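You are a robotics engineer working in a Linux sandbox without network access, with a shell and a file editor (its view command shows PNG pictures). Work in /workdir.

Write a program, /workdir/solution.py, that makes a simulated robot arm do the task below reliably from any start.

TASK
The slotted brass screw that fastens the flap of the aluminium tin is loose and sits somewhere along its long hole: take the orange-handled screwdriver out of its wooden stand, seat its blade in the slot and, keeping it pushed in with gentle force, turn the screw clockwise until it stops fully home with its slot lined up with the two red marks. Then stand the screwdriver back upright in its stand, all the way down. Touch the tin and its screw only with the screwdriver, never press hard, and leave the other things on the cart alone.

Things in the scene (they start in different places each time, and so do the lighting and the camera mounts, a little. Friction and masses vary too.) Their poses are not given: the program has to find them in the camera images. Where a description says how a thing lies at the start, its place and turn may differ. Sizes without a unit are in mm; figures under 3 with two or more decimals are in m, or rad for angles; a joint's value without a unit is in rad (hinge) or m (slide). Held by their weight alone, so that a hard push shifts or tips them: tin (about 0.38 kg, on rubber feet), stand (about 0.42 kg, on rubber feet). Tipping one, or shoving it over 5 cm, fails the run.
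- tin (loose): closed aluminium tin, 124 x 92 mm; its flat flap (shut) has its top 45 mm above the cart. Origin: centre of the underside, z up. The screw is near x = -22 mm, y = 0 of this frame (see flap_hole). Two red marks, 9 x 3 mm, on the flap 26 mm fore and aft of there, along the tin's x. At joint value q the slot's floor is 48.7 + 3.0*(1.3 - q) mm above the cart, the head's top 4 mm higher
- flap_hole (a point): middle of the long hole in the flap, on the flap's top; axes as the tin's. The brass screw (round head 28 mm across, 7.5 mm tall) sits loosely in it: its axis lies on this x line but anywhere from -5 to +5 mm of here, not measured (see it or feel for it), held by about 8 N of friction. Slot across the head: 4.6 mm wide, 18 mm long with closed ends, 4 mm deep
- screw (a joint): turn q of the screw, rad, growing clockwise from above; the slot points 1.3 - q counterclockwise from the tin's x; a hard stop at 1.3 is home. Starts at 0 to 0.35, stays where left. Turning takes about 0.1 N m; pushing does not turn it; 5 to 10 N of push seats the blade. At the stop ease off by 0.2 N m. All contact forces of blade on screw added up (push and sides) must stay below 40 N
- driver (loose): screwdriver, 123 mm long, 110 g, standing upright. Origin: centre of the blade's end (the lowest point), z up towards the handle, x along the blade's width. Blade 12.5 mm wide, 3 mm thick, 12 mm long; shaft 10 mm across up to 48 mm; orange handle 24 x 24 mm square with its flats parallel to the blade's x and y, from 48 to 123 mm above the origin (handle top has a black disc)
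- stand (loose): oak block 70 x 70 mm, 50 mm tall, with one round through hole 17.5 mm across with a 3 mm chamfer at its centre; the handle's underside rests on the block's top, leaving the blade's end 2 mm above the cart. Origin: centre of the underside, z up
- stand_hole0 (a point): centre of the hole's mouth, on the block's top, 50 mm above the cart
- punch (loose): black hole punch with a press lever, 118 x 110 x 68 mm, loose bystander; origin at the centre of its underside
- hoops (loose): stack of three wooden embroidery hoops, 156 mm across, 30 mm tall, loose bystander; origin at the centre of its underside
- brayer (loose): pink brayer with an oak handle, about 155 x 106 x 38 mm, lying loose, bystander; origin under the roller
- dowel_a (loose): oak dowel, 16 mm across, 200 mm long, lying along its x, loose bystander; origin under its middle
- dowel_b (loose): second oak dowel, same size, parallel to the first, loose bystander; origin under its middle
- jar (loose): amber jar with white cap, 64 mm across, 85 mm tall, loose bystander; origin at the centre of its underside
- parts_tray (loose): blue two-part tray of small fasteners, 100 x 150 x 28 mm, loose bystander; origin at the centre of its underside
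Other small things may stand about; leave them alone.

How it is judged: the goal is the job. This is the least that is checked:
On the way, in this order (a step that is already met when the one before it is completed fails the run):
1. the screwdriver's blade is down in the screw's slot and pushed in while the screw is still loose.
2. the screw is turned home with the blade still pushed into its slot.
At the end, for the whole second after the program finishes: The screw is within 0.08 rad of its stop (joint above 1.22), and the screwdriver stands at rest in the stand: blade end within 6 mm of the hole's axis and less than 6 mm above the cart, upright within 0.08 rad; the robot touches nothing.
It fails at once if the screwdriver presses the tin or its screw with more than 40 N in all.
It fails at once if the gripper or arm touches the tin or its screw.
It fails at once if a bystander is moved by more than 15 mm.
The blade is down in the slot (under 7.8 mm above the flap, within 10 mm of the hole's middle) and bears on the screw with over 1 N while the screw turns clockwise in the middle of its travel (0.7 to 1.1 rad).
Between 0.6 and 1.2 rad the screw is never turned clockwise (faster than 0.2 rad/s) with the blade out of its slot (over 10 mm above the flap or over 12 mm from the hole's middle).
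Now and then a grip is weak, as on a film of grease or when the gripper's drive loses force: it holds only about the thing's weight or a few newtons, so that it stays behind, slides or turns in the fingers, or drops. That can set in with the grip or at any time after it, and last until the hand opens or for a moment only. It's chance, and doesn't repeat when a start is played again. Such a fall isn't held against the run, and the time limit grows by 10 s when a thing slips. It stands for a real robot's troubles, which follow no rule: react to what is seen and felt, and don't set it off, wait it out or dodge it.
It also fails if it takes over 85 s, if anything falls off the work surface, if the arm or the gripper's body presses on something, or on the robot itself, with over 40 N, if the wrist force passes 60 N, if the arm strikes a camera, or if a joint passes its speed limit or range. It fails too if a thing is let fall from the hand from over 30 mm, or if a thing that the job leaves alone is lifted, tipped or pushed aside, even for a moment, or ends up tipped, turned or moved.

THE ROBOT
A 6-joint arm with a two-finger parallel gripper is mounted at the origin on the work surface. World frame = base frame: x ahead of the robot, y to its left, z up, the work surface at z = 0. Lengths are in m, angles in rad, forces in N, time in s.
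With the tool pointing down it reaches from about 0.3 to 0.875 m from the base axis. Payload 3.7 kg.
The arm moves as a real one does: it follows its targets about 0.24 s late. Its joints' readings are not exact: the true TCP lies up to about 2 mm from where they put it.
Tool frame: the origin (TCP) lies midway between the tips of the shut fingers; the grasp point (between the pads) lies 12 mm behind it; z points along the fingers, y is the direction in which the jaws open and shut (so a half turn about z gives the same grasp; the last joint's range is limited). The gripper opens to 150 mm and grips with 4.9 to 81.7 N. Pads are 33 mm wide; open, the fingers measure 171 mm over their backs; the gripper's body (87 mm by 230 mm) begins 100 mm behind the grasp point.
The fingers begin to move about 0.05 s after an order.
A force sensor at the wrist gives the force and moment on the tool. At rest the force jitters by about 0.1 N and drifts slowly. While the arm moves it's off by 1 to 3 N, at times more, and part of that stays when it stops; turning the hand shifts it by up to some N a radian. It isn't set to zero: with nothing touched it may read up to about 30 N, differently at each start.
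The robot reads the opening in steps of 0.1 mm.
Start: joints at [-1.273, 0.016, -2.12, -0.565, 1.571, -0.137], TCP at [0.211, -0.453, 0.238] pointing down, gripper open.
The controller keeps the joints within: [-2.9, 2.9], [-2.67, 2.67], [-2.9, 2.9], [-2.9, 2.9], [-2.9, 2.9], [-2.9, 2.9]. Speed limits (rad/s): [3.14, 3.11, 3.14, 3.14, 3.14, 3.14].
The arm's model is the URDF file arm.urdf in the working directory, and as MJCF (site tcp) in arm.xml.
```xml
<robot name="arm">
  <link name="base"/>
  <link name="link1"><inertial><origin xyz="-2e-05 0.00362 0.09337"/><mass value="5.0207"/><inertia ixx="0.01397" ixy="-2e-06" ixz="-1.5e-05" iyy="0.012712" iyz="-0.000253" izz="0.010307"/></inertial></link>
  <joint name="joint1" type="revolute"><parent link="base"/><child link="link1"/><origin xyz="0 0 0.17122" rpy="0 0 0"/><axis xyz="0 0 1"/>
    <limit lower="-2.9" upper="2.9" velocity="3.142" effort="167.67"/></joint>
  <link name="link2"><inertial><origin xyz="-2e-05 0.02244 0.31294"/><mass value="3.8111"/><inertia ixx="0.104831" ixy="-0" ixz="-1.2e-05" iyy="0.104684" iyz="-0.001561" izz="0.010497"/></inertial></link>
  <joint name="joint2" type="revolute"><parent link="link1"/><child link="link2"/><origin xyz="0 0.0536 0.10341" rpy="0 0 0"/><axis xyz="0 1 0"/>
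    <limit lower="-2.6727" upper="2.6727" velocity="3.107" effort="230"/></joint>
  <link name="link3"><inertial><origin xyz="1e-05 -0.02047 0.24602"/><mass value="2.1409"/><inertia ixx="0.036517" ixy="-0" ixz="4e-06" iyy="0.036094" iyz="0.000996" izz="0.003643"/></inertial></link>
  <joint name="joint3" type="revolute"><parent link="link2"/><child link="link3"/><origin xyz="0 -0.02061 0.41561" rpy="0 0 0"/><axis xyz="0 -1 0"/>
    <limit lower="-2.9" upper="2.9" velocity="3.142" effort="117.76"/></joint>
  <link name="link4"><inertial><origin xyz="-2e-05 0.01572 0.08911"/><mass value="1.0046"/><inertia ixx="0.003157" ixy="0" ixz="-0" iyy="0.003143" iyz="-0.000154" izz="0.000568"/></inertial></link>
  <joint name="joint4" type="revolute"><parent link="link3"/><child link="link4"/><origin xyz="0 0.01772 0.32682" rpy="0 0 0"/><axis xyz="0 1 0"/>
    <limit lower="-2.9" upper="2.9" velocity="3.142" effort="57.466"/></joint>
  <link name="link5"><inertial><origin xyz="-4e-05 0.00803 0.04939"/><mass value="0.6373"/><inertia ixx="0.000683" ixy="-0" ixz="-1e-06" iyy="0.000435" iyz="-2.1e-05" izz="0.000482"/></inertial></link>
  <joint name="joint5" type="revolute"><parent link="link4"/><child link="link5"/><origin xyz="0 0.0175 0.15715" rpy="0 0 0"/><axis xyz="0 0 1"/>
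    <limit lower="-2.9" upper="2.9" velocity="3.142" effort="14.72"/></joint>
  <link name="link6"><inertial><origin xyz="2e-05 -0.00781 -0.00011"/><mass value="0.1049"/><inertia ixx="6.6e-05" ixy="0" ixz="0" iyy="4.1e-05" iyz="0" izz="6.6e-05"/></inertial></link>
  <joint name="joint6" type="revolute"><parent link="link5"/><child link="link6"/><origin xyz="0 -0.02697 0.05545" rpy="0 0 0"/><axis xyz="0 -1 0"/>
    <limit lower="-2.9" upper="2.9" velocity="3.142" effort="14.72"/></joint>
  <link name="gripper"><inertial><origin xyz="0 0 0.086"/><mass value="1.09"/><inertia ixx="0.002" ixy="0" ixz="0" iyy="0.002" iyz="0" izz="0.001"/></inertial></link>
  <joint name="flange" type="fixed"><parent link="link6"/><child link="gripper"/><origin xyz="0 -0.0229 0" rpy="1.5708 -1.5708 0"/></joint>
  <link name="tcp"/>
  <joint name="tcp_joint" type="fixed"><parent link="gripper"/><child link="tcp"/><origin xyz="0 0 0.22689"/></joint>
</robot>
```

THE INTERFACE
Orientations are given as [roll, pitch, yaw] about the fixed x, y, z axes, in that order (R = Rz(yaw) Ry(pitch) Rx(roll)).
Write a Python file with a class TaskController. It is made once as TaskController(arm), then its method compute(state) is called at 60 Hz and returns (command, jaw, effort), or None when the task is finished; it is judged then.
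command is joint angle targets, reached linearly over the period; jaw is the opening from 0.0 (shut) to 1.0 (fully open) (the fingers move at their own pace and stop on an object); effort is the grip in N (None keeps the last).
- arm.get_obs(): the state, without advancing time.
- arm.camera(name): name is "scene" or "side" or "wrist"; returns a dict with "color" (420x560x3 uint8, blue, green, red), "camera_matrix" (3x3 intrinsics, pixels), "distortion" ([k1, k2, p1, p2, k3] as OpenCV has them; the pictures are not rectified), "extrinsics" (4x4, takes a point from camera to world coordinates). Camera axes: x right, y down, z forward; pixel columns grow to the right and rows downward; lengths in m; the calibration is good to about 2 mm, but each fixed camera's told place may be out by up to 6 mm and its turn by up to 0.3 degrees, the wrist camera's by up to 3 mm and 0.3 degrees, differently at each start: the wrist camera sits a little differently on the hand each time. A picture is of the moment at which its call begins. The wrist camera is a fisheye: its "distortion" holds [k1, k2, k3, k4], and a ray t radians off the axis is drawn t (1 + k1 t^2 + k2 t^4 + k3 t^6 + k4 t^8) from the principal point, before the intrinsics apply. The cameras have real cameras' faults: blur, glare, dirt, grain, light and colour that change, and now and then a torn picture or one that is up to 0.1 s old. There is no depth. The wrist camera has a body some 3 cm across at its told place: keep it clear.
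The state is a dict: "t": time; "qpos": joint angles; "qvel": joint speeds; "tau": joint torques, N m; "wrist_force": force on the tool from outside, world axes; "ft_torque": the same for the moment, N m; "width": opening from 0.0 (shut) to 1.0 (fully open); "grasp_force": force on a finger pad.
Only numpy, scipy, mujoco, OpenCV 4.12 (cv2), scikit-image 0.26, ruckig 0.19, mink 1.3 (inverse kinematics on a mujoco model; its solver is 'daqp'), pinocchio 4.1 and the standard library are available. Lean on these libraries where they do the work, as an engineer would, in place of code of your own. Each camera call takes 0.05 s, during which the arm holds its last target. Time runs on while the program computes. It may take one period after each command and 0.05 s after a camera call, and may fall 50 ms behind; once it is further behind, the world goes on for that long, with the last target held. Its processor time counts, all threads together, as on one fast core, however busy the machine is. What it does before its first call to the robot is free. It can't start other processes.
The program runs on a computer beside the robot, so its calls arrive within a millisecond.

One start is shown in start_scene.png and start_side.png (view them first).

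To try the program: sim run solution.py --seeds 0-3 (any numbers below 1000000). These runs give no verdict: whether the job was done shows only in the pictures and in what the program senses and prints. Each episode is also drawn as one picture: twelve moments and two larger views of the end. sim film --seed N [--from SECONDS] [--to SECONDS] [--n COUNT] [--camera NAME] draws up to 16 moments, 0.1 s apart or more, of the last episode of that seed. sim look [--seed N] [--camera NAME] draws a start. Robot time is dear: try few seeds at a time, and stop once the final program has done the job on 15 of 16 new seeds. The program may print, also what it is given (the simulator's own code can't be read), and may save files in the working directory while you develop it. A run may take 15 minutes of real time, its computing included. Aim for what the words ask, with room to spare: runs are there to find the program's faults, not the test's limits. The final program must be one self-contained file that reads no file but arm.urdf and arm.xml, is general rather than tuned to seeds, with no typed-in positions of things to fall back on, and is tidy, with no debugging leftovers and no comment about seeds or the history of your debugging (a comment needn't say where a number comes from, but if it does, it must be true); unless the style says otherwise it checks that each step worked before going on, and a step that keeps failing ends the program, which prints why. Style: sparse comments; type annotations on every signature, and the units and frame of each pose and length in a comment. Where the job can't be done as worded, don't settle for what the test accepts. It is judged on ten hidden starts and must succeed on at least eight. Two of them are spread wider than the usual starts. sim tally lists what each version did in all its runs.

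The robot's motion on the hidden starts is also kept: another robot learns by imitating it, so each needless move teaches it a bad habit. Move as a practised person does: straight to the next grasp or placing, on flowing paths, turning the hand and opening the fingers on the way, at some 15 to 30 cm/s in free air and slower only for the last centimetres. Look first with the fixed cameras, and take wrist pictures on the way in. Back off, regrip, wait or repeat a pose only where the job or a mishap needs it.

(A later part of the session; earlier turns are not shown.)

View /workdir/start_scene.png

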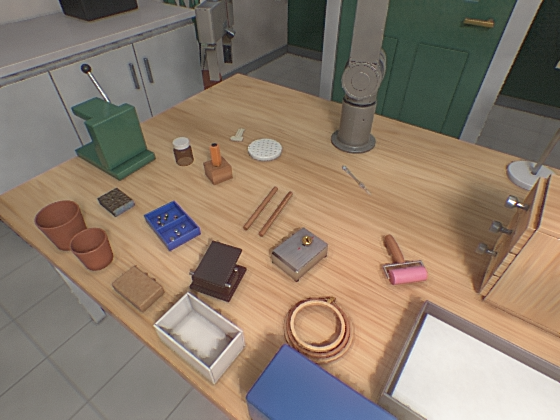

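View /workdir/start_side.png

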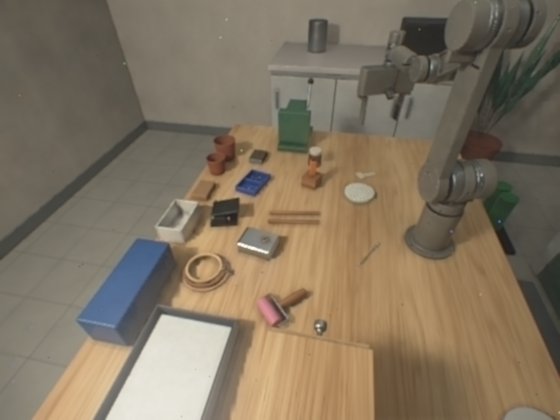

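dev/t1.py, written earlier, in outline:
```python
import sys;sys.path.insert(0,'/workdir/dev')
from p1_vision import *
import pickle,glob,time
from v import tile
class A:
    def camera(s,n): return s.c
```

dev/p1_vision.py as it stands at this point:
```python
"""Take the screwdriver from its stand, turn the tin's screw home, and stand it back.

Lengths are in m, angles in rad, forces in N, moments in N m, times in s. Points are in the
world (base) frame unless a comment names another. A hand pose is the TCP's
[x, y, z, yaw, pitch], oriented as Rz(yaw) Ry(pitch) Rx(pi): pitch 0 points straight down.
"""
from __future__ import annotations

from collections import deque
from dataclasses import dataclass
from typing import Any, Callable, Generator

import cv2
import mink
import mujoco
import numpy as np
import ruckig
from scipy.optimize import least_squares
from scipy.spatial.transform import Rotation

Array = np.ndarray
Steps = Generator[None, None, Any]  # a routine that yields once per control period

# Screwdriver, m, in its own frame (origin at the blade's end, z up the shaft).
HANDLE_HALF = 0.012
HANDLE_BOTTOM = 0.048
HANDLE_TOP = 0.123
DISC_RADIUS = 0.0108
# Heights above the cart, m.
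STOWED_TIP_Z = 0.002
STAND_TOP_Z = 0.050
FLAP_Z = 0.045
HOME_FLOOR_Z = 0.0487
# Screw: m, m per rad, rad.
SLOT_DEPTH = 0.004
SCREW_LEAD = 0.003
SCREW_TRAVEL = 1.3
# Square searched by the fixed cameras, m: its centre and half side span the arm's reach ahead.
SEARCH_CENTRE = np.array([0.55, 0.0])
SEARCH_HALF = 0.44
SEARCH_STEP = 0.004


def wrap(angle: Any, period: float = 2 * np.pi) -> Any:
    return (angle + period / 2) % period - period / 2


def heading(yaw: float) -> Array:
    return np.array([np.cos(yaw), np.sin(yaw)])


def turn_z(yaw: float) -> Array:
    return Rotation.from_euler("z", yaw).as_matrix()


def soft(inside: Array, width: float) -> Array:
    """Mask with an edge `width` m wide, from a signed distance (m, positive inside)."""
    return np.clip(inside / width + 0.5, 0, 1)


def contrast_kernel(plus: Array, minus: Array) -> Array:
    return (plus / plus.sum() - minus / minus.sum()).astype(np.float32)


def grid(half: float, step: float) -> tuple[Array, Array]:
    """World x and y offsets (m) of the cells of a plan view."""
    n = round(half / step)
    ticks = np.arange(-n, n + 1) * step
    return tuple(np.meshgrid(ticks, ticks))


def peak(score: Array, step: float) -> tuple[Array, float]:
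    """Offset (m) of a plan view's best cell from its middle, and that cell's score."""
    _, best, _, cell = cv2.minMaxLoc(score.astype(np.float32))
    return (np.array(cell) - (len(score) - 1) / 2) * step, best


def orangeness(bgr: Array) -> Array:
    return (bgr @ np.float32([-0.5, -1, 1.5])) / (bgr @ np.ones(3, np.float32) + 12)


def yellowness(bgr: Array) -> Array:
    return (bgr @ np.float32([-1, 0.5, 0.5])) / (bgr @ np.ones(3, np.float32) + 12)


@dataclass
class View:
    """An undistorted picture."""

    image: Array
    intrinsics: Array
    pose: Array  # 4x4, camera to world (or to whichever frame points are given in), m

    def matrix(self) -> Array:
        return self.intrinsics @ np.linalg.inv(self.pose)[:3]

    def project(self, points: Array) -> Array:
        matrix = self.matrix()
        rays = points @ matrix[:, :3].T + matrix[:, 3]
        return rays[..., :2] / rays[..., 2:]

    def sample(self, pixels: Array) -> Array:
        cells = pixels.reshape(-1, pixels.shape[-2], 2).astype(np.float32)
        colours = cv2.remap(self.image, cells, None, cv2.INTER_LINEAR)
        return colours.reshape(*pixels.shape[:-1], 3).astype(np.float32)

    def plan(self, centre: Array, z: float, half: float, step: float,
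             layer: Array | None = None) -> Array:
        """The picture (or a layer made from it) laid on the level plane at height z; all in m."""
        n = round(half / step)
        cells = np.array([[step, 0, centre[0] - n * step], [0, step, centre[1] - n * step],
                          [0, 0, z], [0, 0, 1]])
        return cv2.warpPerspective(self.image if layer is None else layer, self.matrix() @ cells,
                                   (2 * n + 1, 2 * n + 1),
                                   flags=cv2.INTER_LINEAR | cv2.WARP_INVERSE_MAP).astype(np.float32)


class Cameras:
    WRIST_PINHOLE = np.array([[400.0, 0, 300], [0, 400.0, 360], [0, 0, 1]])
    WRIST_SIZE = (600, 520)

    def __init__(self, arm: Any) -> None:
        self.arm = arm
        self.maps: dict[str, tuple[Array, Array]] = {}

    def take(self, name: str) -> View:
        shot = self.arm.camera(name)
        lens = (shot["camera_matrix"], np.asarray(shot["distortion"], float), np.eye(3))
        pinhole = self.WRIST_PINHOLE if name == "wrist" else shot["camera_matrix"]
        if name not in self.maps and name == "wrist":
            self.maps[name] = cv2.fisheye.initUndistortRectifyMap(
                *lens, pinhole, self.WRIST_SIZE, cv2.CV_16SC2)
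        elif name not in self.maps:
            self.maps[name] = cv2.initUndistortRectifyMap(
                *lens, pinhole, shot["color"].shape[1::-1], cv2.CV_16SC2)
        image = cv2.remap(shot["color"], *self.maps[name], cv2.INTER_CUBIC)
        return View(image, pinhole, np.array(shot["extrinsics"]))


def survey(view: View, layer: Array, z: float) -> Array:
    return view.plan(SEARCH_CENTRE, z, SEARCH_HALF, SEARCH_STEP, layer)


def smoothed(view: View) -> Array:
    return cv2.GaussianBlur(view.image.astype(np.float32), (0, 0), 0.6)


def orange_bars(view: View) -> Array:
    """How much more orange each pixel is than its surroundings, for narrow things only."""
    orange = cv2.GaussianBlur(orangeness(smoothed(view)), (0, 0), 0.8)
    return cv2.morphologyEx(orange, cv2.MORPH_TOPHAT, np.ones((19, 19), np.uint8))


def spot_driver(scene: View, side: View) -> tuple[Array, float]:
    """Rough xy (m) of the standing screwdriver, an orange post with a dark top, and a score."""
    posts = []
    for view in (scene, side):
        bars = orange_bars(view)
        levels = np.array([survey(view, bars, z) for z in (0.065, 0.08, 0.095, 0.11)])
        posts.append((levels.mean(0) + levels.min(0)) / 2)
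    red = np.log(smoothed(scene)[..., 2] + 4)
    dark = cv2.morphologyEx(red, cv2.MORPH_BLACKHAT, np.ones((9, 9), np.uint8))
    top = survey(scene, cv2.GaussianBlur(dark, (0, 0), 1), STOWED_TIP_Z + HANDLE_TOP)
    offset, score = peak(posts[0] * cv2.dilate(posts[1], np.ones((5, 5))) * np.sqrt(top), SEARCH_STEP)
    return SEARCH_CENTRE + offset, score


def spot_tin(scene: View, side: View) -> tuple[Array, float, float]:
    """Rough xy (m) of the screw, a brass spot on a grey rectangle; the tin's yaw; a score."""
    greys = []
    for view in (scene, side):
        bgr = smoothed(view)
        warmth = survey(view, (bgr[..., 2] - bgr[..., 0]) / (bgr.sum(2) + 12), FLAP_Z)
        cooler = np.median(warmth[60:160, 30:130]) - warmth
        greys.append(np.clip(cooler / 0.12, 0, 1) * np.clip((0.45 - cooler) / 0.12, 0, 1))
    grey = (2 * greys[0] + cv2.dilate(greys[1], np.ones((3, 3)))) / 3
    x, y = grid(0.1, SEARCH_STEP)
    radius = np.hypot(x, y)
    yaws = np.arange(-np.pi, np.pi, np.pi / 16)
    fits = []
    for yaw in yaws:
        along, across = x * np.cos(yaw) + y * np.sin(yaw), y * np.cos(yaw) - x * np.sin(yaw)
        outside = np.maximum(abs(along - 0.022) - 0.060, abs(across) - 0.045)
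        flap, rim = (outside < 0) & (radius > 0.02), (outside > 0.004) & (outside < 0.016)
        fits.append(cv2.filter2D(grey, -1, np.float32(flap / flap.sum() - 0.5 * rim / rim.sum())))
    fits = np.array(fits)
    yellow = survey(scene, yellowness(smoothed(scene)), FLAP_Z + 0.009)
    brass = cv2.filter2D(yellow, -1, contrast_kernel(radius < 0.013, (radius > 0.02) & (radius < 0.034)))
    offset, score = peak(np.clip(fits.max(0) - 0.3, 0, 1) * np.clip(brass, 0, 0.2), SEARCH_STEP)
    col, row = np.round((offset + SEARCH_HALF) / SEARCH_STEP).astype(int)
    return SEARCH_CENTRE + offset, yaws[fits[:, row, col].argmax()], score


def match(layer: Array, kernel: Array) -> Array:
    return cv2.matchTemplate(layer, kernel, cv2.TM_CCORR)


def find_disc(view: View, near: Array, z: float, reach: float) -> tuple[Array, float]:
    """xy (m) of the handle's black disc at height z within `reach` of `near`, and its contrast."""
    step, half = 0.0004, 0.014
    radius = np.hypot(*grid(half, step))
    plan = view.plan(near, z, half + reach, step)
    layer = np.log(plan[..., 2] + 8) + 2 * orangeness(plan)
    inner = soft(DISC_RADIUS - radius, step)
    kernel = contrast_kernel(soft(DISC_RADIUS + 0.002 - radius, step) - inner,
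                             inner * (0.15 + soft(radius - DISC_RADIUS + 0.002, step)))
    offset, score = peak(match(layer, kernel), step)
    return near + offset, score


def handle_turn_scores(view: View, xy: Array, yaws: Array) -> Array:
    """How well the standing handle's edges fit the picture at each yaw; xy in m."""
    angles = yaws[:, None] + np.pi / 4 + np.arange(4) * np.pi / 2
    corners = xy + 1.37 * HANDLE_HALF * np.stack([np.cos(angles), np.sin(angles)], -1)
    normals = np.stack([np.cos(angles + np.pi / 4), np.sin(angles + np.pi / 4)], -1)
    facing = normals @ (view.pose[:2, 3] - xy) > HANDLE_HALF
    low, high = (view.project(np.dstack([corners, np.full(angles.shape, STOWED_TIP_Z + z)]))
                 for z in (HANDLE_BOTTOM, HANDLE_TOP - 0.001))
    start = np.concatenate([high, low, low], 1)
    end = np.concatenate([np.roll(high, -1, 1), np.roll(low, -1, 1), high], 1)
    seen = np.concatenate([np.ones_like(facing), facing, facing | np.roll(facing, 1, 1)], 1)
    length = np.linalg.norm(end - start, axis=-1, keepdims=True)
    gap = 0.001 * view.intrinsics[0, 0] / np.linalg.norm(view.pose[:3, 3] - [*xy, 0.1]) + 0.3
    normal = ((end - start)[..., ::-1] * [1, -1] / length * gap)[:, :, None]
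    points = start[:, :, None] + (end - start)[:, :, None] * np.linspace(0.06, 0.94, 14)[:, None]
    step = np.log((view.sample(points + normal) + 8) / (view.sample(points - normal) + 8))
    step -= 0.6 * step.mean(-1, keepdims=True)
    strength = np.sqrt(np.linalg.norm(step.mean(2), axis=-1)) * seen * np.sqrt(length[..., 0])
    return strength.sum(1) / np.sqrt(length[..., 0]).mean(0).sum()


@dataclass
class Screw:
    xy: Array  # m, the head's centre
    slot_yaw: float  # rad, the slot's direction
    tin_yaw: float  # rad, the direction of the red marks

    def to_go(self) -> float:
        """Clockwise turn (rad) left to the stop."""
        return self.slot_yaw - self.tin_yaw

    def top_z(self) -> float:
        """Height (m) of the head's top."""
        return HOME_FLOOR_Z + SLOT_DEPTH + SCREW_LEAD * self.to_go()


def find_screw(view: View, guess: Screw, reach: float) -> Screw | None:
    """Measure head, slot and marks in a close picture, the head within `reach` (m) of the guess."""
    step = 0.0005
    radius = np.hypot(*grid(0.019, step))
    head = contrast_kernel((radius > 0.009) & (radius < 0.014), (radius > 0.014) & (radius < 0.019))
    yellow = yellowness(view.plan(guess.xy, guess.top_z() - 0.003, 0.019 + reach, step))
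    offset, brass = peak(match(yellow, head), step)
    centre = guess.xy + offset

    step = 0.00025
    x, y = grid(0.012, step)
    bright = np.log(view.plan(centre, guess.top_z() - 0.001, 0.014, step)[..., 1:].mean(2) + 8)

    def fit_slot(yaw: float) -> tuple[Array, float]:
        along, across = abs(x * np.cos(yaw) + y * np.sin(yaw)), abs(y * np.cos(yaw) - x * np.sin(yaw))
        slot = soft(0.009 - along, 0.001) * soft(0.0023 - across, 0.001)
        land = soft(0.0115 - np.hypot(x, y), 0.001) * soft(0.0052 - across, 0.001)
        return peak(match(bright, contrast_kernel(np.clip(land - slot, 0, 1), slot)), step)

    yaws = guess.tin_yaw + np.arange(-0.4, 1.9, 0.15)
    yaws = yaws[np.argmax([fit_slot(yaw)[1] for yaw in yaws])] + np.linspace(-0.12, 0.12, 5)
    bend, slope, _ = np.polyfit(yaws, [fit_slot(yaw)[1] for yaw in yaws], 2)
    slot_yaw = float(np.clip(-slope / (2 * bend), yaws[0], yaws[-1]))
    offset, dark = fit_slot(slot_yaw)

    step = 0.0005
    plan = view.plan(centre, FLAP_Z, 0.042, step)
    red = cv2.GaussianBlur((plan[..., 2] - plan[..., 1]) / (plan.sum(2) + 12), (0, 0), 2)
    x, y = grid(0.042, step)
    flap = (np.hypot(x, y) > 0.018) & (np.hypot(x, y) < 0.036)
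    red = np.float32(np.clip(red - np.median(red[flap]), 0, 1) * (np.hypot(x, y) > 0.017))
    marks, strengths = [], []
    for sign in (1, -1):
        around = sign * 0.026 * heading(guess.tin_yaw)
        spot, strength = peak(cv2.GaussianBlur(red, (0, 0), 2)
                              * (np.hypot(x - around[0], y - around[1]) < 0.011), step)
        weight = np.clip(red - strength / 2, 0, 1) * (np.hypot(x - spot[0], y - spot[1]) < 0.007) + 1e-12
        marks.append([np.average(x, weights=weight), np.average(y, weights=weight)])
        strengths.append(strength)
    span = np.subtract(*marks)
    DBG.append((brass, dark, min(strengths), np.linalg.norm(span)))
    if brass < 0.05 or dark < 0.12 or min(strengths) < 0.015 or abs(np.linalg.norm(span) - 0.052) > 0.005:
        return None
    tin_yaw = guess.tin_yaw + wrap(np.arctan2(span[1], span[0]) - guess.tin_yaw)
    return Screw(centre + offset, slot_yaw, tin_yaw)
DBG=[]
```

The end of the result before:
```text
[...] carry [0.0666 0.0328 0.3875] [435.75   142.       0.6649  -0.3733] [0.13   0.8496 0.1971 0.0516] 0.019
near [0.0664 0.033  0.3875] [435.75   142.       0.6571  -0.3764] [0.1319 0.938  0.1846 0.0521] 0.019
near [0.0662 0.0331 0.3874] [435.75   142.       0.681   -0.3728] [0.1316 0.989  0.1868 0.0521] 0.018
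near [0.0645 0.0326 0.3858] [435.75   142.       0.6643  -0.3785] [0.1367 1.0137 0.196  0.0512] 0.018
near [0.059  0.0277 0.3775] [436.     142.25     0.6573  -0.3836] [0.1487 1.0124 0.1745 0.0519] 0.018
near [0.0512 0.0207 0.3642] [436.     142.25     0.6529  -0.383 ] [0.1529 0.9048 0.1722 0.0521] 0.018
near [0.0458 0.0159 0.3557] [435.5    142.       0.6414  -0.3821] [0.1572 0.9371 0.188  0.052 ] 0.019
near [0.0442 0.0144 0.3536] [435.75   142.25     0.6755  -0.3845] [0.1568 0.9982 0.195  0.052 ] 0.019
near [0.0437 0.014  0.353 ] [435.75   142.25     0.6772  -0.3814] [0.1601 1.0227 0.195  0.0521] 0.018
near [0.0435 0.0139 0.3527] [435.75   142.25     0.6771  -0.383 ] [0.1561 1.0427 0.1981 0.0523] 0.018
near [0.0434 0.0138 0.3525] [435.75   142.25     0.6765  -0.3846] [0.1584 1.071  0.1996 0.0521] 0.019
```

```bash
cd /workdir; cat > dev/t2.py <<'E'
from t1 import *
L=[]
for f in sorted(glob.glob('data/ex_*.pkl')):
    log,pics=pickle.load(open(f,'rb'));sc,si=V(pics[0]),V(pics[1]);d,s=spot_driver(sc,si)
    P=[c for c in pics if c['tag']=='down'];P=[[c for c in pics if c['tag']=='in'][-2],P[0],P[4],P[-1]]
    for c in P:
        v=V(c);p,k=find_disc(v,d,.125,.015);im=v.plan(p,.125,.02,.0001);im=cv2.convertScaleAbs(im,alpha=100/im.mean())
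        cv2.circle(im,(200,200),108,(0,255,0),1);L.append(im)
cv2.imwrite('pics/a.png',tile(L,4))
E
python3 dev/t2.py
```

View /workdir/pics/a.png

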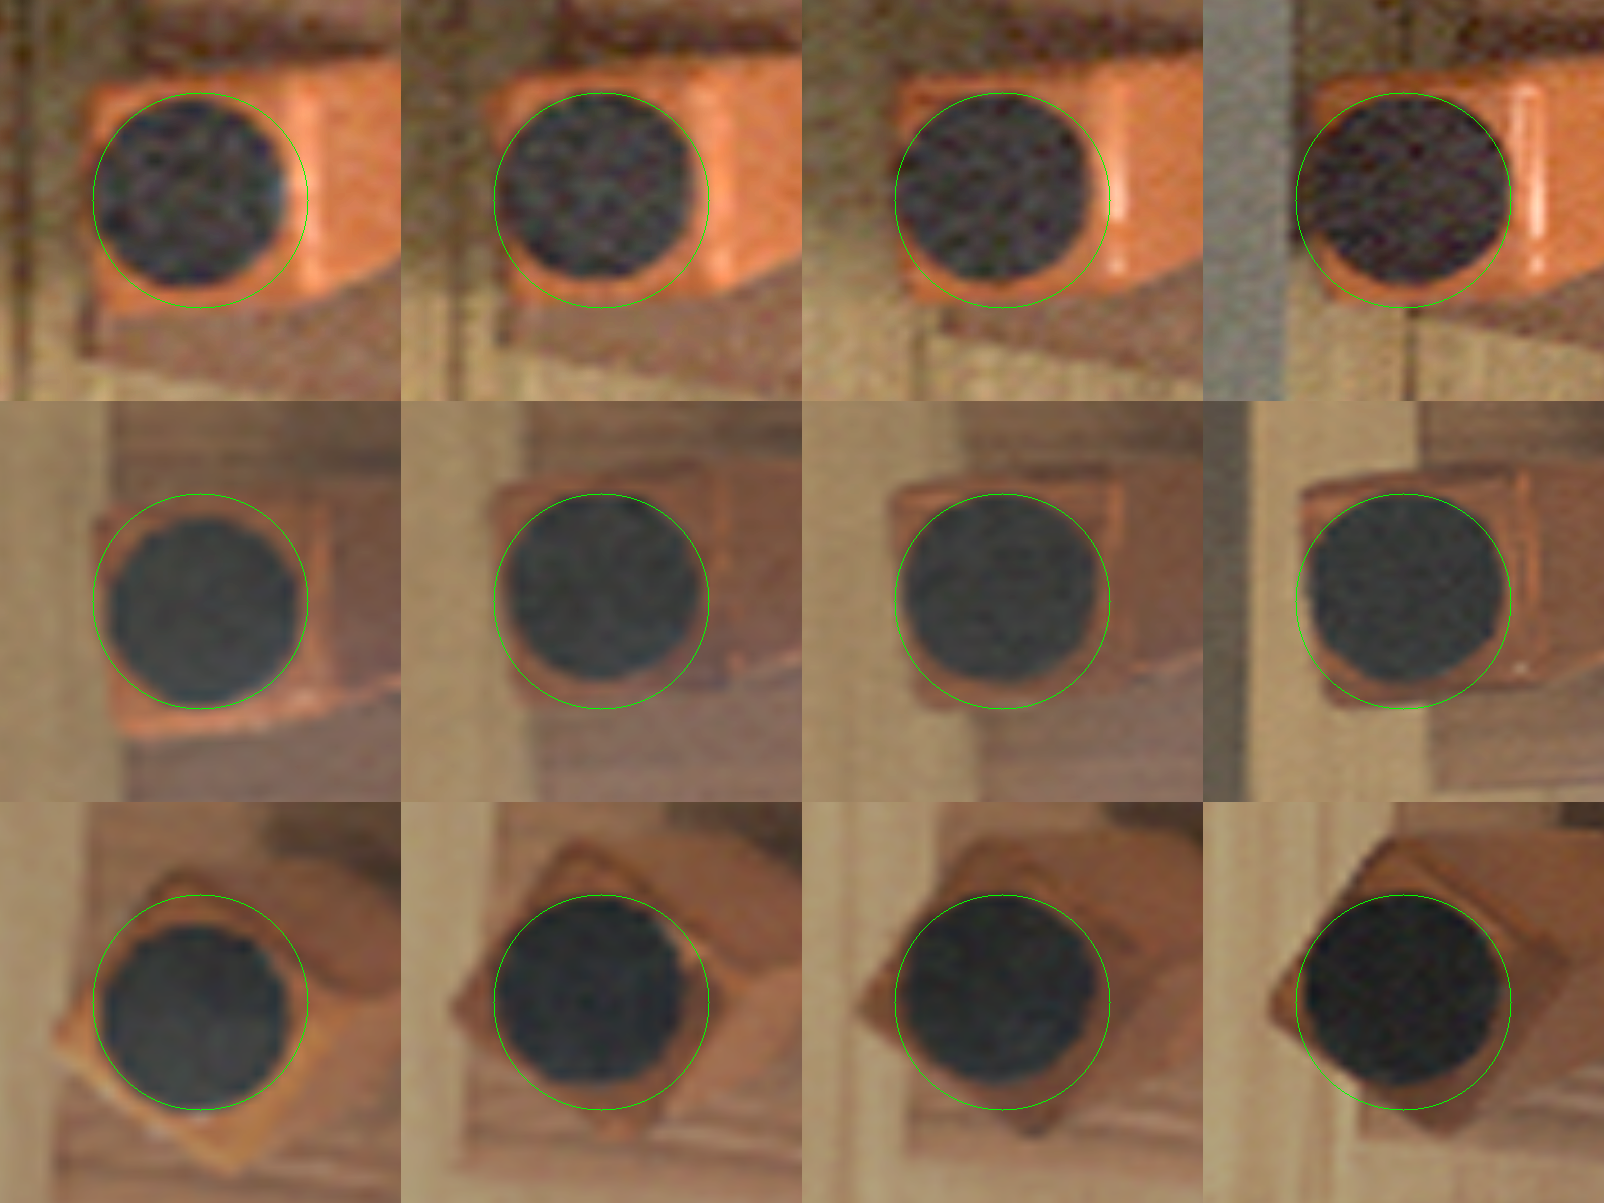

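```bash
cd /workdir; sed -i 's/DISC_RADIUS = 0.0108/DISC_RADIUS = 0.0095/; s/1.37 \* HANDLE_HALF/1.35 * HANDLE_HALF/' dev/p1_vision.py; python3 dev/t1.py | grep -E "^(in|down|data)" | cut -c1-100 | awk 'NR%2==0'
cat > dev/p2_ctl.py <<'E'


def find_handle_foot(view: View, near: Array, z: float, reach: float) -> tuple[Array, float]:
    step, half = 0.0003, 0.018
    x, y = grid(half, step)
    plan = view.plan(near, z, half + reach, step)
    flare = (HANDLE_HALF - x) / (view.pose[0, 3] - HANDLE_HALF)
    edge = np.minimum(HANDLE_HALF - x, HANDLE_HALF * (1 + flare) - abs(y + flare * view.pose[1, 3]))
    front = soft(HANDLE_HALF + 0.002 - abs(y), step) * (abs(x - HANDLE_HALF) < 0.003) * (abs(y) < 0.009)
    sides = (abs(edge) < 0.002) * (x > 0.002) * (x < 0.009)
    inside = soft(edge, step)
    kernel = sum(contrast_kernel(part * inside, part * (1 - inside)) for part in (front, sides)) / 2
    offset, score = peak(match(orangeness(plan), kernel), step)
    return near + offset, score


def hand_matrix(pose: Array) -> Array:
    """4x4 of the hand frame (origin at the TCP, x towards the camera, z up the fingers), m."""
    matrix = np.eye(4)
    matrix[:3, :3] = Rotation.from_euler("yz", [pose[4], pose[3]]).as_matrix()
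    matrix[:3, 3] = pose[:3]
    return matrix


class Kinematics:
    FLIP = np.diag([1.0, -1, -1, 1])

    def __init__(self) -> None:
        self.model = mujoco.MjModel.from_xml_path("arm.xml")
        self.target, self.measured = mink.Configuration(self.model), mink.Configuration(self.model)
        self.task = mink.FrameTask("tcp", "site", position_cost=1.0, orientation_cost=1.0)

    def pose(self, joints: Array) -> Array:
        self.measured.update(joints)
        tcp = self.measured.get_transform_frame_to_world("tcp", "site").as_matrix()
        _, pitch, yaw = Rotation.from_matrix((tcp @ self.FLIP)[:3, :3]).as_euler("xyz")
        return np.array([*tcp[:3, 3], yaw, pitch])

    def joints(self, pose: Array) -> Array:
        self.task.set_target(mink.SE3.from_matrix(hand_matrix(pose) @ self.FLIP))
        for _ in range(2):
            self.target.integrate_inplace(mink.solve_ik(self.target, [self.task], 1.0, "daqp", 1e-6), 1.0)
        return self.target.q


class Path:
    """The commanded hand pose: a sum of straight jerk-limited strokes, which blend where they overlap."""

    def __init__(self, pose: Array) -> None:
        self.goal = pose.copy()
        self.strokes: list[tuple[float, ruckig.Trajectory, Array]] = []

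    def add(self, change: Array, start: float, speed: float) -> float:
        """Add a stroke of at most `speed` m/s from time `start`; returns its end time."""
        length = max(np.linalg.norm(change[:3]), 1e-5)
        angle = max(np.linalg.norm(change[3:]), 1e-4)
        limits = ruckig.InputParameter(1)
        limits.current_position, limits.target_position = [0.0], [1.0]
        limits.max_velocity = [min(speed / length, 1.3 / angle)]
        limits.max_acceleration = [min(0.7 / length, 3.0 / angle)]
        limits.max_jerk = [min(3.0 / length, 12.0 / angle)]
        profile = ruckig.Trajectory(1)
        ruckig.Ruckig(1).calculate(limits, profile)
        self.strokes.append((start, profile, change))
        self.goal = self.goal + change
        return start + profile.duration

    def at(self, t: float) -> Array:
        self.strokes = [s for s in self.strokes if t < s[0] + s[1].duration]
        return self.goal - sum((1 - profile.at_time(max(t - start, 0))[0][0]) * change
                               for start, profile, change in self.strokes)

    def hold(self, pose: Array) -> None:
        self.goal, self.strokes = pose.copy(), []


LAG = 0.24
SENSOR_HEIGHT = 0.227
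GRASP_Z = 0.070
CARRY_TIP_Z = 0.105
FREE_SPEED = 0.28
JAW_SPAN = 0.150
GRIP_FORCE = 70.0
PUSH = 6.5


class Failure(Exception):
    pass


class TaskController:
    def __init__(self, arm: Any) -> None:
        self.kinematics = Kinematics()
        self.cameras = Cameras(arm)
        self.arm = arm
        self.state = arm.get_obs()
        self.kinematics.target.update(self.state["qpos"])
        self.pose = self.kinematics.pose(self.state["qpos"])
        self.path = Path(self.pose)
        self.jaw, self.effort = 1.0, GRIP_FORCE
        self.wrenches: deque[Array] = deque(maxlen=60)
        self.routine = self.job()

    def compute(self, state: dict[str, Any]) -> tuple[Array, float, float] | None:
        self.dt = min(state["t"] - self.state["t"], 0.05)
        self.state = state
        self.pose = self.kinematics.pose(state["qpos"])
        to_hand = hand_matrix(self.pose)[:3, :3].T
        self.wrenches.append(np.r_[to_hand @ state["wrist_force"], to_hand @ state["ft_torque"]])
        try:
            next(self.routine)
        except StopIteration:
            return None
        except Failure as failure:
            print(f"Stopped: {failure}")
            return None
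        return self.kinematics.joints(self.path.at(self.now())), self.jaw, self.effort

    def now(self) -> float:
        return self.state["t"]

    def wrench(self, samples: int) -> Array:
        return np.mean(list(self.wrenches)[-samples:], 0)

    def stroke(self, goal: Array, speed: float = FREE_SPEED, delay: float = 0.0) -> float:
        return self.path.add(np.asarray(goal) - self.path.goal, self.now() + delay, speed)

    def stroke_z(self, z: float, speed: float = FREE_SPEED, delay: float = 0.0) -> float:
        return self.stroke([*self.path.goal[:2], z, *self.path.goal[3:]], speed, delay)

    def steer(self, xy: Array, yaw: float) -> float:
        return self.stroke([*xy, self.path.goal[2], yaw, self.path.goal[4]])

    def until(self, t: float) -> Steps:
        while self.now() < t:
            yield

    def look(self, name: str) -> View:
        view = self.cameras.take(name)
        self.state = self.arm.get_obs()
        return view

    def in_hand(self, view: View) -> View:
        return View(view.image, view.intrinsics, self.mount)

    def over(self, xy: Array, yaw: float) -> Array:
        return xy - turn_z(yaw)[:2, :2] @ self.tip[:2]

    def job(self) -> Steps:
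        scene, side = self.look("scene"), self.look("side")
        self.mount = np.linalg.inv(hand_matrix(self.pose)) @ self.look("wrist").pose
        self.hole, _ = spot_driver(scene, side)
        xy, tin_yaw, _ = spot_tin(scene, side)
        self.screw = Screw(xy, tin_yaw + 1.12, tin_yaw)
        self.hole, _ = find_disc(scene, self.hole, STOWED_TIP_Z + HANDLE_TOP, 0.008)
        self.turn_scores = handle_turn_scores(scene, self.hole, HANDLE_YAWS)
        yield
        yield from self.pick()
        yield from self.carry()
        yield from self.seat()
        yield from self.turn()
        yield from self.stow()

    def grasp_yaw(self, near: float) -> float:
        return near + wrap(HANDLE_YAWS[self.turn_scores.argmax()] - near, np.pi / 2)

    def pick(self) -> Steps:
        yaw = self.grasp_yaw(self.NEAR)
        arrival = self.stroke([*self.hole, 0.16, yaw, 0])
        self.jaw = 0.075 / JAW_SPAN
        yield from self.until(arrival - 0.45)
        landing = self.stroke_z(GRASP_Z, 0.09, 0.25)
        sightings = []
        while self.pose[2] > 0.105:
            if np.linalg.norm(self.pose[:2] - self.hole) < 0.05:
                view = self.look("wrist")
                xy, contrast = find_disc(view, self.hole, STOWED_TIP_Z + HANDLE_TOP, 0.016)
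                self.turn_scores += 0.5 * handle_turn_scores(view, xy, HANDLE_YAWS)
                sightings.append(xy)
                self.hole = np.median(sightings[-3:], 0)
                yaw = self.grasp_yaw(yaw)
                landing = max(landing, self.steer(self.hole, yaw))
                print('disc',xy,contrast,yaw)
            yield from self.until(self.now() + 0.1)
        yield from self.until(landing + 0.05)
        self.jaw = 0.0
        yield from self.until(self.now() + 0.5)
        print('width',self.state['width']*150,self.state['grasp_force'])
        self.tip = np.array([0, 0, STOWED_TIP_Z - self.pose[2]])
        self.marks = []
        self.measure_grip(self.look("wrist"))

    def measure_grip(self, view: View) -> None:
        view = self.in_hand(view)
        top, a = find_disc(view, np.zeros(2), self.tip[2] + HANDLE_TOP, 0.008)
        foot, b = find_handle_foot(view, np.zeros(2), self.tip[2] + HANDLE_BOTTOM, 0.008)
        self.marks.append([top, foot])
        print('grip %.2f'%self.now(),top*1e3,foot*1e3,round(a,2),round(b,2))
        top, foot = np.median(self.marks[-7:], 0)
        self.tip[:2] = foot + 0.3 * (foot - top)

    def carry(self) -> Steps:
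        self.steer(self.over(self.hole, self.path.goal[3]), self.path.goal[3])
        self.stroke_z(CARRY_TIP_Z - self.tip[2], 0.15, 0.1)
        while self.path.at(self.now())[2] + self.tip[2] < STAND_TOP_Z + 0.008:
            yield
        self.blade = self.BLADE

        def aim(back: float) -> float:
            yaw = self.screw.slot_yaw - self.blade
            return self.steer(self.over(self.screw.xy - back * heading(yaw), yaw), yaw)
        arrival = aim(0.018)
        self.stroke_z(self.screw.top_z() + 0.035 - self.tip[2], 0.05, arrival - self.now() - 0.6)
        sightings = []
        while self.now() < arrival + LAG or len(sightings) < 4:
            yield from self.until(self.now() + 0.08)
            view = self.look("wrist")
            self.measure_grip(view)
            if np.linalg.norm(self.pose[:2] - self.path.goal[:2]) < 0.04:
                seen = find_screw(view, self.screw, 0.016)
                print('screw',seen,DBG[-1])
                if seen:
                    sightings.append([*seen.xy, seen.slot_yaw, seen.tin_yaw])
                    x, y, slot, tin = np.median(sightings[-5:], 0)
                    self.screw = Screw(np.array([x, y]), slot, tin)
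                    aim(0.018)
            else:
                yield
                self.look('scene')
            if self.now() > arrival + 3:
                raise Failure("no screw")
        aim(0.0)
        end = self.stroke_z(self.screw.top_z() + 0.003 - self.tip[2], 0.06)
        yield from self.until(end + 0.15)

    def load(self, samples: int = 2) -> tuple[Array, float, float]:
        w = self.wrench(samples) - self.zero
        arm = SENSOR_HEIGHT - self.tip[2]
        return turn_z(self.pose[3])[:2, :2] @ np.array([-w[4], w[3]]) / arm, w[2], w[5]

    def comply(self, push: float) -> None:
        side, force, _ = self.load()
        self.path.goal[2] += np.clip(0.0008 * (force - push), -0.005, 0.005) * self.dt
        self.path.goal[:2] += np.clip(0.0006 * (side - np.clip(side, -0.5, 0.5)), -0.003, 0.003) * self.dt

    def seat(self) -> Steps:
        self.zero = self.wrench(8)
        t = self.now()
        while self.load(6)[1] < PUSH - 1.5:
            self.comply(PUSH)
            if self.pose[2] + self.tip[2] < self.screw.top_z() - 0.008:
                raise Failure("slid")
            yield
        depth = self.screw.top_z() - self.pose[2] - self.tip[2]
        print('seat %.2f'%self.now(),depth, self.load(), self.screw.to_go())
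        self.ok = depth > 0.002

    def turn(self) -> Steps:
        if not self.ok:
            self.stroke_z(self.path.goal[2]+.008,.05)
            yield from self.until(self.now()+.5)
            if self.blade==self.BLADE:
                self.blade=np.pi/2-self.blade;yaw=self.screw.slot_yaw-self.blade
                e=self.steer(self.over(self.screw.xy,yaw),yaw);e=self.stroke_z(self.screw.top_z() + 0.003 - self.tip[2], 0.06,e-self.now())
                yield from self.until(e+.3)
                yield from self.seat()
                yield from self.turn()
            return
        stop = self.screw.tin_yaw - self.blade - 0.13
        rate = 0.0
        while True:
            left = self.path.goal[3] - stop
            rate = min(rate + 1.5 * self.dt, np.clip(2.0 * (left - 0.03), 0.05, 0.5))
            centre = self.path.goal[:2] - self.over(np.zeros(2), self.path.goal[3])
            self.path.goal[3] -= rate * self.dt
            self.path.goal[2] -= SCREW_LEAD * rate * self.dt * (self.screw.slot_yaw-self.blade-self.path.goal[3]>.13)
            self.comply(PUSH)
            if self.load(4)[2] > 0.165 or left < -0.2:
                break
            yield
        print('stop %.2f'%self.now(),self.blade,self.pose[3] - stop, self.load(4), self.pose[:2]-self.over(self.screw.xy,self.screw.slot_yaw-self.blade))
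        self.path.goal[3] = self.pose[3] + 0.04
        yield from self.until(self.now() + 0.25)

    def stow(self) -> Steps:
        self.stroke_z(CARRY_TIP_Z - self.tip[2], 0.15)
        while self.path.at(self.now())[2] + self.tip[2] < self.screw.top_z() + 0.015:
            yield
        yaw = self.path.goal[3]
        arrival = self.steer(self.over(self.hole, yaw), yaw)
        end = self.stroke_z(STAND_TOP_Z + 0.004 - self.tip[2], 0.1, arrival - self.now() - 0.45)
        while self.now() < end - 0.1:
            yield from self.until(self.now() + 0.1)
            self.look("wrist")
        end = self.stroke_z(STOWED_TIP_Z + 0.001 - self.tip[2], 0.05)
        yield from self.until(end + 0.4)
        self.jaw = 0.06 / JAW_SPAN
        yield from self.until(self.now() + 0.2)
        yield from self.until(self.stroke_z(0.15) + 0.3)
        self.look("wrist")
HANDLE_YAWS = np.radians(np.arange(-45, 45, 3))
E
cat > dev/p3_log.py <<'E'

import pickle,time,traceback,sys
np.set_printoptions(precision=4,suppress=True,linewidth=150)
class _Arm:
    def __init__(s,a): s.a=a;s.pics=[];s.tag='start'
    def get_obs(s): return s.a.get_obs()
    def camera(s,n):
        o=s.a.get_obs();c=s.a.camera(n);s.pics.append(dict(c,name=n,t=o['t'],q=o['qpos'],tag=s.tag));return c
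_Base=TaskController
class TaskController(_Base):
    NEAR=0.0;BLADE=0.0
    def __init__(s,arm):
        s._a=_Arm(arm);s._log=[];super().__init__(s._a);s._id='%d'%(time.time_ns()//1000%10**10)
    def _tag(s):
        g=s.routine;n=[]
        while g is not None and hasattr(g,'gi_code'): n.append(g.gi_code.co_name);g=g.gi_yieldfrom
        return '/'.join(n[1:])
    def compute(s,st):
        try: r=super().compute(st)
        except Exception: traceback.print_exc(file=sys.stdout);r=None
        s._a.tag=s._tag()
        s._log.append(dict(st,pose=s.pose.copy(),x=s.path.at(s.now()).copy(),w=s.wrenches[-1],tag=s._a.tag,zero=getattr(s,'zero',np.zeros(6)).copy()))
        if r is None or (st['t']>84 and not hasattr(s,'_d')):
            s._d=1
            keep={k:v for k,v in vars(s).items() if isinstance(v,(np.ndarray,float,bool))}
            pickle.dump((s._log,s._a.pics,keep),open('/workdir/data/r_%s.pkl'%s._id,'wb'));print('LOG',s._id)
        return r
E
cat dev/p1_vision.py dev/p2_ctl.py dev/p3_log.py > dev/run.py; sim run dev/run.py --seeds 0-1
```

```text
in [ 0.0005 -0.1568  0.3841] [612.  262.4] 0.51 -9.0 0.065 0.003
in [ 0.0557 -0.0476  0.3722] [610.8 259.6] 0.81 -6.0 0.069 0.001
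in [ 0.0696 -0.0213  0.3685] [610.8 259.6] 1.08 -6.0 0.129 0.001
in [ 0.0718 -0.0182  0.3676] [610.8 260. ] 1.15 -3.0 0.132 0.001
down [ 0.071  -0.0177  0.3474] [610.8 260. ] 1.16 -3.0 0.135 0.001
down [ 0.0722 -0.0176  0.335 ] [610.8 260. ] 1.13 -3.0 0.128 0.001
down [ 0.072  -0.0177  0.2942] [610.8 260. ] 1.09 -3.0 0.143 0.001
down [ 0.072  -0.0177  0.2792] [610.8 260. ] 1.08 -3.0 0.131 0.001
data/ex_1799219397247354693.pkl [ 0.598 -0.152] (array([0.582, 0.136]), np.float64(-0.39269908169872
in [-0.0472 -0.124   0.39  ] [ 588.4 -160. ] 0.43 -9.0 0.049 0.001
in [ 0.0313 -0.0518  0.3751] [ 588.8 -160. ] 0.74 -9.0 0.047 0.001
in [ 0.063  -0.0226  0.3686] [ 588.8 -160. ] 0.96 0.0 0.061 0.001
in [ 0.0673 -0.0185  0.3677] [ 588.8 -160. ] 1.04 -18.0 0.071 0.001
down [ 0.0651 -0.0177  0.3472] [ 588.8 -160. ] 0.95 -18.0 0.056 0.002
down [ 0.0676 -0.0178  0.3459] [ 588.8 -160. ] 0.99 -18.0 0.058 0.001
down [ 0.0681 -0.0178  0.3146] [ 588.8 -159.6] 0.96 -18.0 0.051 0.001
down [ 0.068  -0.0178  0.2822] [ 588.8 -159.2] 1.06 -18.0 0.061 0.001
down [ 0.068  -0.0178  0.2783] [ 589.2 -159.6] 1.07 -6.0 0.066 0.001
in [-0.0528 -0.1505  0.3904] [636. -60.] 0.47 -45.0 0.036 0.002
in [ 0.0323 -0.0606  0.376 ] [635.6 -61.6] 0.7 36.0 0.052 0.001
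in [ 0.0665 -0.0235  0.3688] [636.  -61.6] 1.05 39.0 0.074 0.001
in [ 0.0714 -0.0185  0.3677] [636.  -61.6] 1.2 39.0 0.075 0.001
down [ 0.0691 -0.0177  0.3472] [635.6 -61.6] 1.23 39.0 0.066 0.002
down [ 0.0719 -0.0178  0.3455] [636.  -61.6] 1.16 39.0 0.075 0.002
down [ 0.0721 -0.0178  0.3146] [636.  -61.2] 1.19 39.0 0.083 0.001
down [ 0.072  -0.0178  0.2823] [635.6 -61.2] 1.36 39.0 0.068 0.001
down [ 0.072  -0.0178  0.2783] [635.6 -61.2] 1.39 39.0 0.074 0.001
seed 0: ran (25.62 s, 0.17 s of it while the program computed)
  peaks (forces smoothed over 0.04 s; joint_speed as a share of its limit): {'wrist_N': 15.77, 'joint_speed': 0.19}
  printed:
    disc [ 0.6364 -0.062 ] 0.8163331747055054 0.6283185307179586
    disc [ 0.6368 -0.062 ] 1.0148823261260986 0.6283185307179586
    disc [ 0.6366 -0.0624] 1.1294355392456055 0.6283185307179586
    disc [ 0.6366 -0.0624] 1.0911850929260254 0.5759586531581288
    disc [ 0.6366 -0.0624] 1.0767501592636108 0.5759586531581288
    disc [ 0.6366 -0.0624] 1.150331735610962 0.5759586531581288
    disc [ 0.6366 -0.0624] 1.1866919994354248 0.5759586531581288
    width 23.736000000000004 69.99784111976624
    grip 4.72 [-0.4 -1.2] [-1.2 -1.2] 1.2 0.13
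    grip 5.58 [-0.4 -1.2] [-0.6 -1.2] 1.19 0.15
    grip 5.78 [-0.4 -1.2] [-0.6 -1.5] 1.12 0.12
    grip 5.97 [-0.4 -1.2] [-0.6 -1.2] 1.1 0.11
    grip 6.17 [-0.4 -1.2] [-0.9 -1.5] 1.09 0.11
    grip 6.38 [-0.4 -1.2] [-0.6 -1.5] 1.11 0.12
    grip 6.58 [-0.4 -1.2] [-0.6 -1.2] 1.1 0.12
    grip 6.78 [-0.4 -1.2] [-0.6 -1.5] 1.26 0.12
    grip 6.97 [-0.4 -1.2] [-0.3 -1.8] 1.24 0.14
    grip 7.17 [-0.4 -1.2] [-0.6 -1.2] 1.29 0.15
    screw Screw(xy=array([0.436 , 0.1425]), slot_yaw=0.6675571161573853, tin_yaw=np.float64(-0.3839935590233705)) (0.15041565895080566, 0.6964449286460876, 0.1684689074754715, np.float64(0.051927018937843884))
    grip 7.31 [-0.4 -1.2] [-0.6  0.6] 1.29 0.15
    screw Screw(xy=array([0.4355, 0.142 ]), slot_yaw=0.648342860982513, tin_yaw=np.float64(-0.3842268311149324)) (0.15310925245285034, 0.7970005869865417, 0.18961741030216217, np.float64(0.05223368930005693))
    grip 7.44 [-0.4 -1.2] [-0.6  0.6] 1.32 0.16
    screw Screw(xy=array([0.4358, 0.142 ]), slot_yaw=0.6406890928707312, tin_yaw=np.float64(-0.3823273467861428)) (0.15661686658859253, 0.8413727283477783, 0.1967819333076477, np.float64(0.051906661239105686))
    grip 7.58 [-0.4 -1.2] [-0.6  0.3] 1.31 0.15
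    screw Screw(xy=array([0.4358, 0.1423]), slot_yaw=0.673627521300604, tin_yaw=np.float64(-0.381972123568461)) (0.1586456000804901, 0.9940614700317383, 0.19000636041164398, np.float64(0.05225345380051029))
    seat 10.22 0.003729558395653823 (array([-3.7562, -0.1803]), np.float64(7.706789946176834), np.float64(0.0020823340358725635)) 1.0411104414747059
    stop 18.41 0.0 -0.18883720519008707 (array([-3.0441, -0.6964]), np.float64(13.208570266602926), np.float64(0.13616246900738974)) [-0.0008  0.0004]
    LOG 9785198462
seed 1: ran (13.57 s, 0.11 s of it while the program computed)
  peaks (forces smoothed over 0.04 s; joint_speed as a share of its limit): {'wrist_N': 5.59, 'joint_speed': 0.54}
  printed:
    disc [0.6112 0.26  ] 0.7296630144119263 -0.05235987755982985
    disc [0.6112 0.26  ] 0.8699139356613159 -0.05235987755982985
    disc [0.6112 0.2596] 1.0057048797607422 -0.05235987755982985
    disc [0.6112 0.26  ] 1.11220121383667 -0.05235987755982985
    disc [0.6112 0.26  ] 1.1592397689819336 -0.05235987755982985
    disc [0.6112 0.26  ] 1.1467690467834473 -0.05235987755982985
    disc [0.6112 0.26  ] 1.0978856086730957 -0.05235987755982985
    disc [0.6108 0.26  ] 1.0643093585968018 -0.05235987755982985
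    width 23.736000000000004 69.87560478039086
    grip 5.61 [-0.4  2. ] [-0.3  1.8] 1.05 0.13
    grip 6.46 [ 8.  -4.8] [-3.   2.4] 0.19 0.1
    grip 6.66 [-6.  8.] [ 7.2 -2.4] 0.28 0.03
    grip 6.86 [-0.8  2. ] [8.1 3.9] 0.17 0.02
    grip 7.06 [4.8 8. ] [ 7.8 -3.6] 0.17 0.01
    grip 7.26 [-8.   4.4] [ 3.9 -8.1] 0.15 0.01
    grip 7.46 [8. 8.] [-6.6 -6. ] 0.18 0.02
    grip 7.66 [ 5.2 -1.6] [ 8.1 -8.1] 0.16 0.02
    grip 7.86 [ 4.8 -1.6] [ 4.2 -5.4] 0.18 0.03
    grip 8.06 [0.8 2.8] [ 6.6 -1.2] 0.18 0.01
    grip 8.26 [1.6 0.4] [-2.1  3.3] 0.21 0.05
    grip 8.46 [ 6.  -2.4] [8.1 2.7] 0.26 0.1
    screw Screw(xy=array([ 0.4285, -0.1138]), slot_yaw=1.6750258898326111, tin_yaw=np.float64(0.3597248744590029)) (0.10467466711997986, 0.4649387300014496, 0.1689922958612442, np.float64(0.051463315155049795))
    grip 8.59 [ 8.  -2.4] [8.1 8.1] 0.22 0.06
    screw Screw(xy=array([ 0.428 , -0.1143]), slot_yaw=1.5275366234587906, tin_yaw=np.float64(0.3626299740244212)) (0.16573694348335266, 0.8673704266548157, 0.20466367900371552, np.float64(0.051464861517672926))
    grip 8.72 [ 5.2 -2. ] [-2.7  3.6] 0.26 0.04
    screw Screw(xy=array([ 0.428 , -0.1143]), slot_yaw=1.5348651688191157, tin_yaw=np.float64(0.3632635330073368)) (0.17359793186187744, 0.9353011846542358, 0.2311180680990219, np.float64(0.051303460286088245))
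    grip 8.86 [ 7.2 -2.8] [-3.3  3.9] 0.3 0.05
    screw Screw(xy=array([ 0.428 , -0.1145]), slot_yaw=1.5408462466576909, tin_yaw=np.float64(0.3628696097044677)) (0.18034371733665466, 0.8835081458091736, 0.22050343453884125, np.float64(0.05242608192944893))
    Stopped: slid
    LOG 9785141755
seed 0 drawn, picture: /workdir/pics/film_29_0.png
seed 1 drawn, picture: /workdir/pics/film_29_1.png
2 run
```

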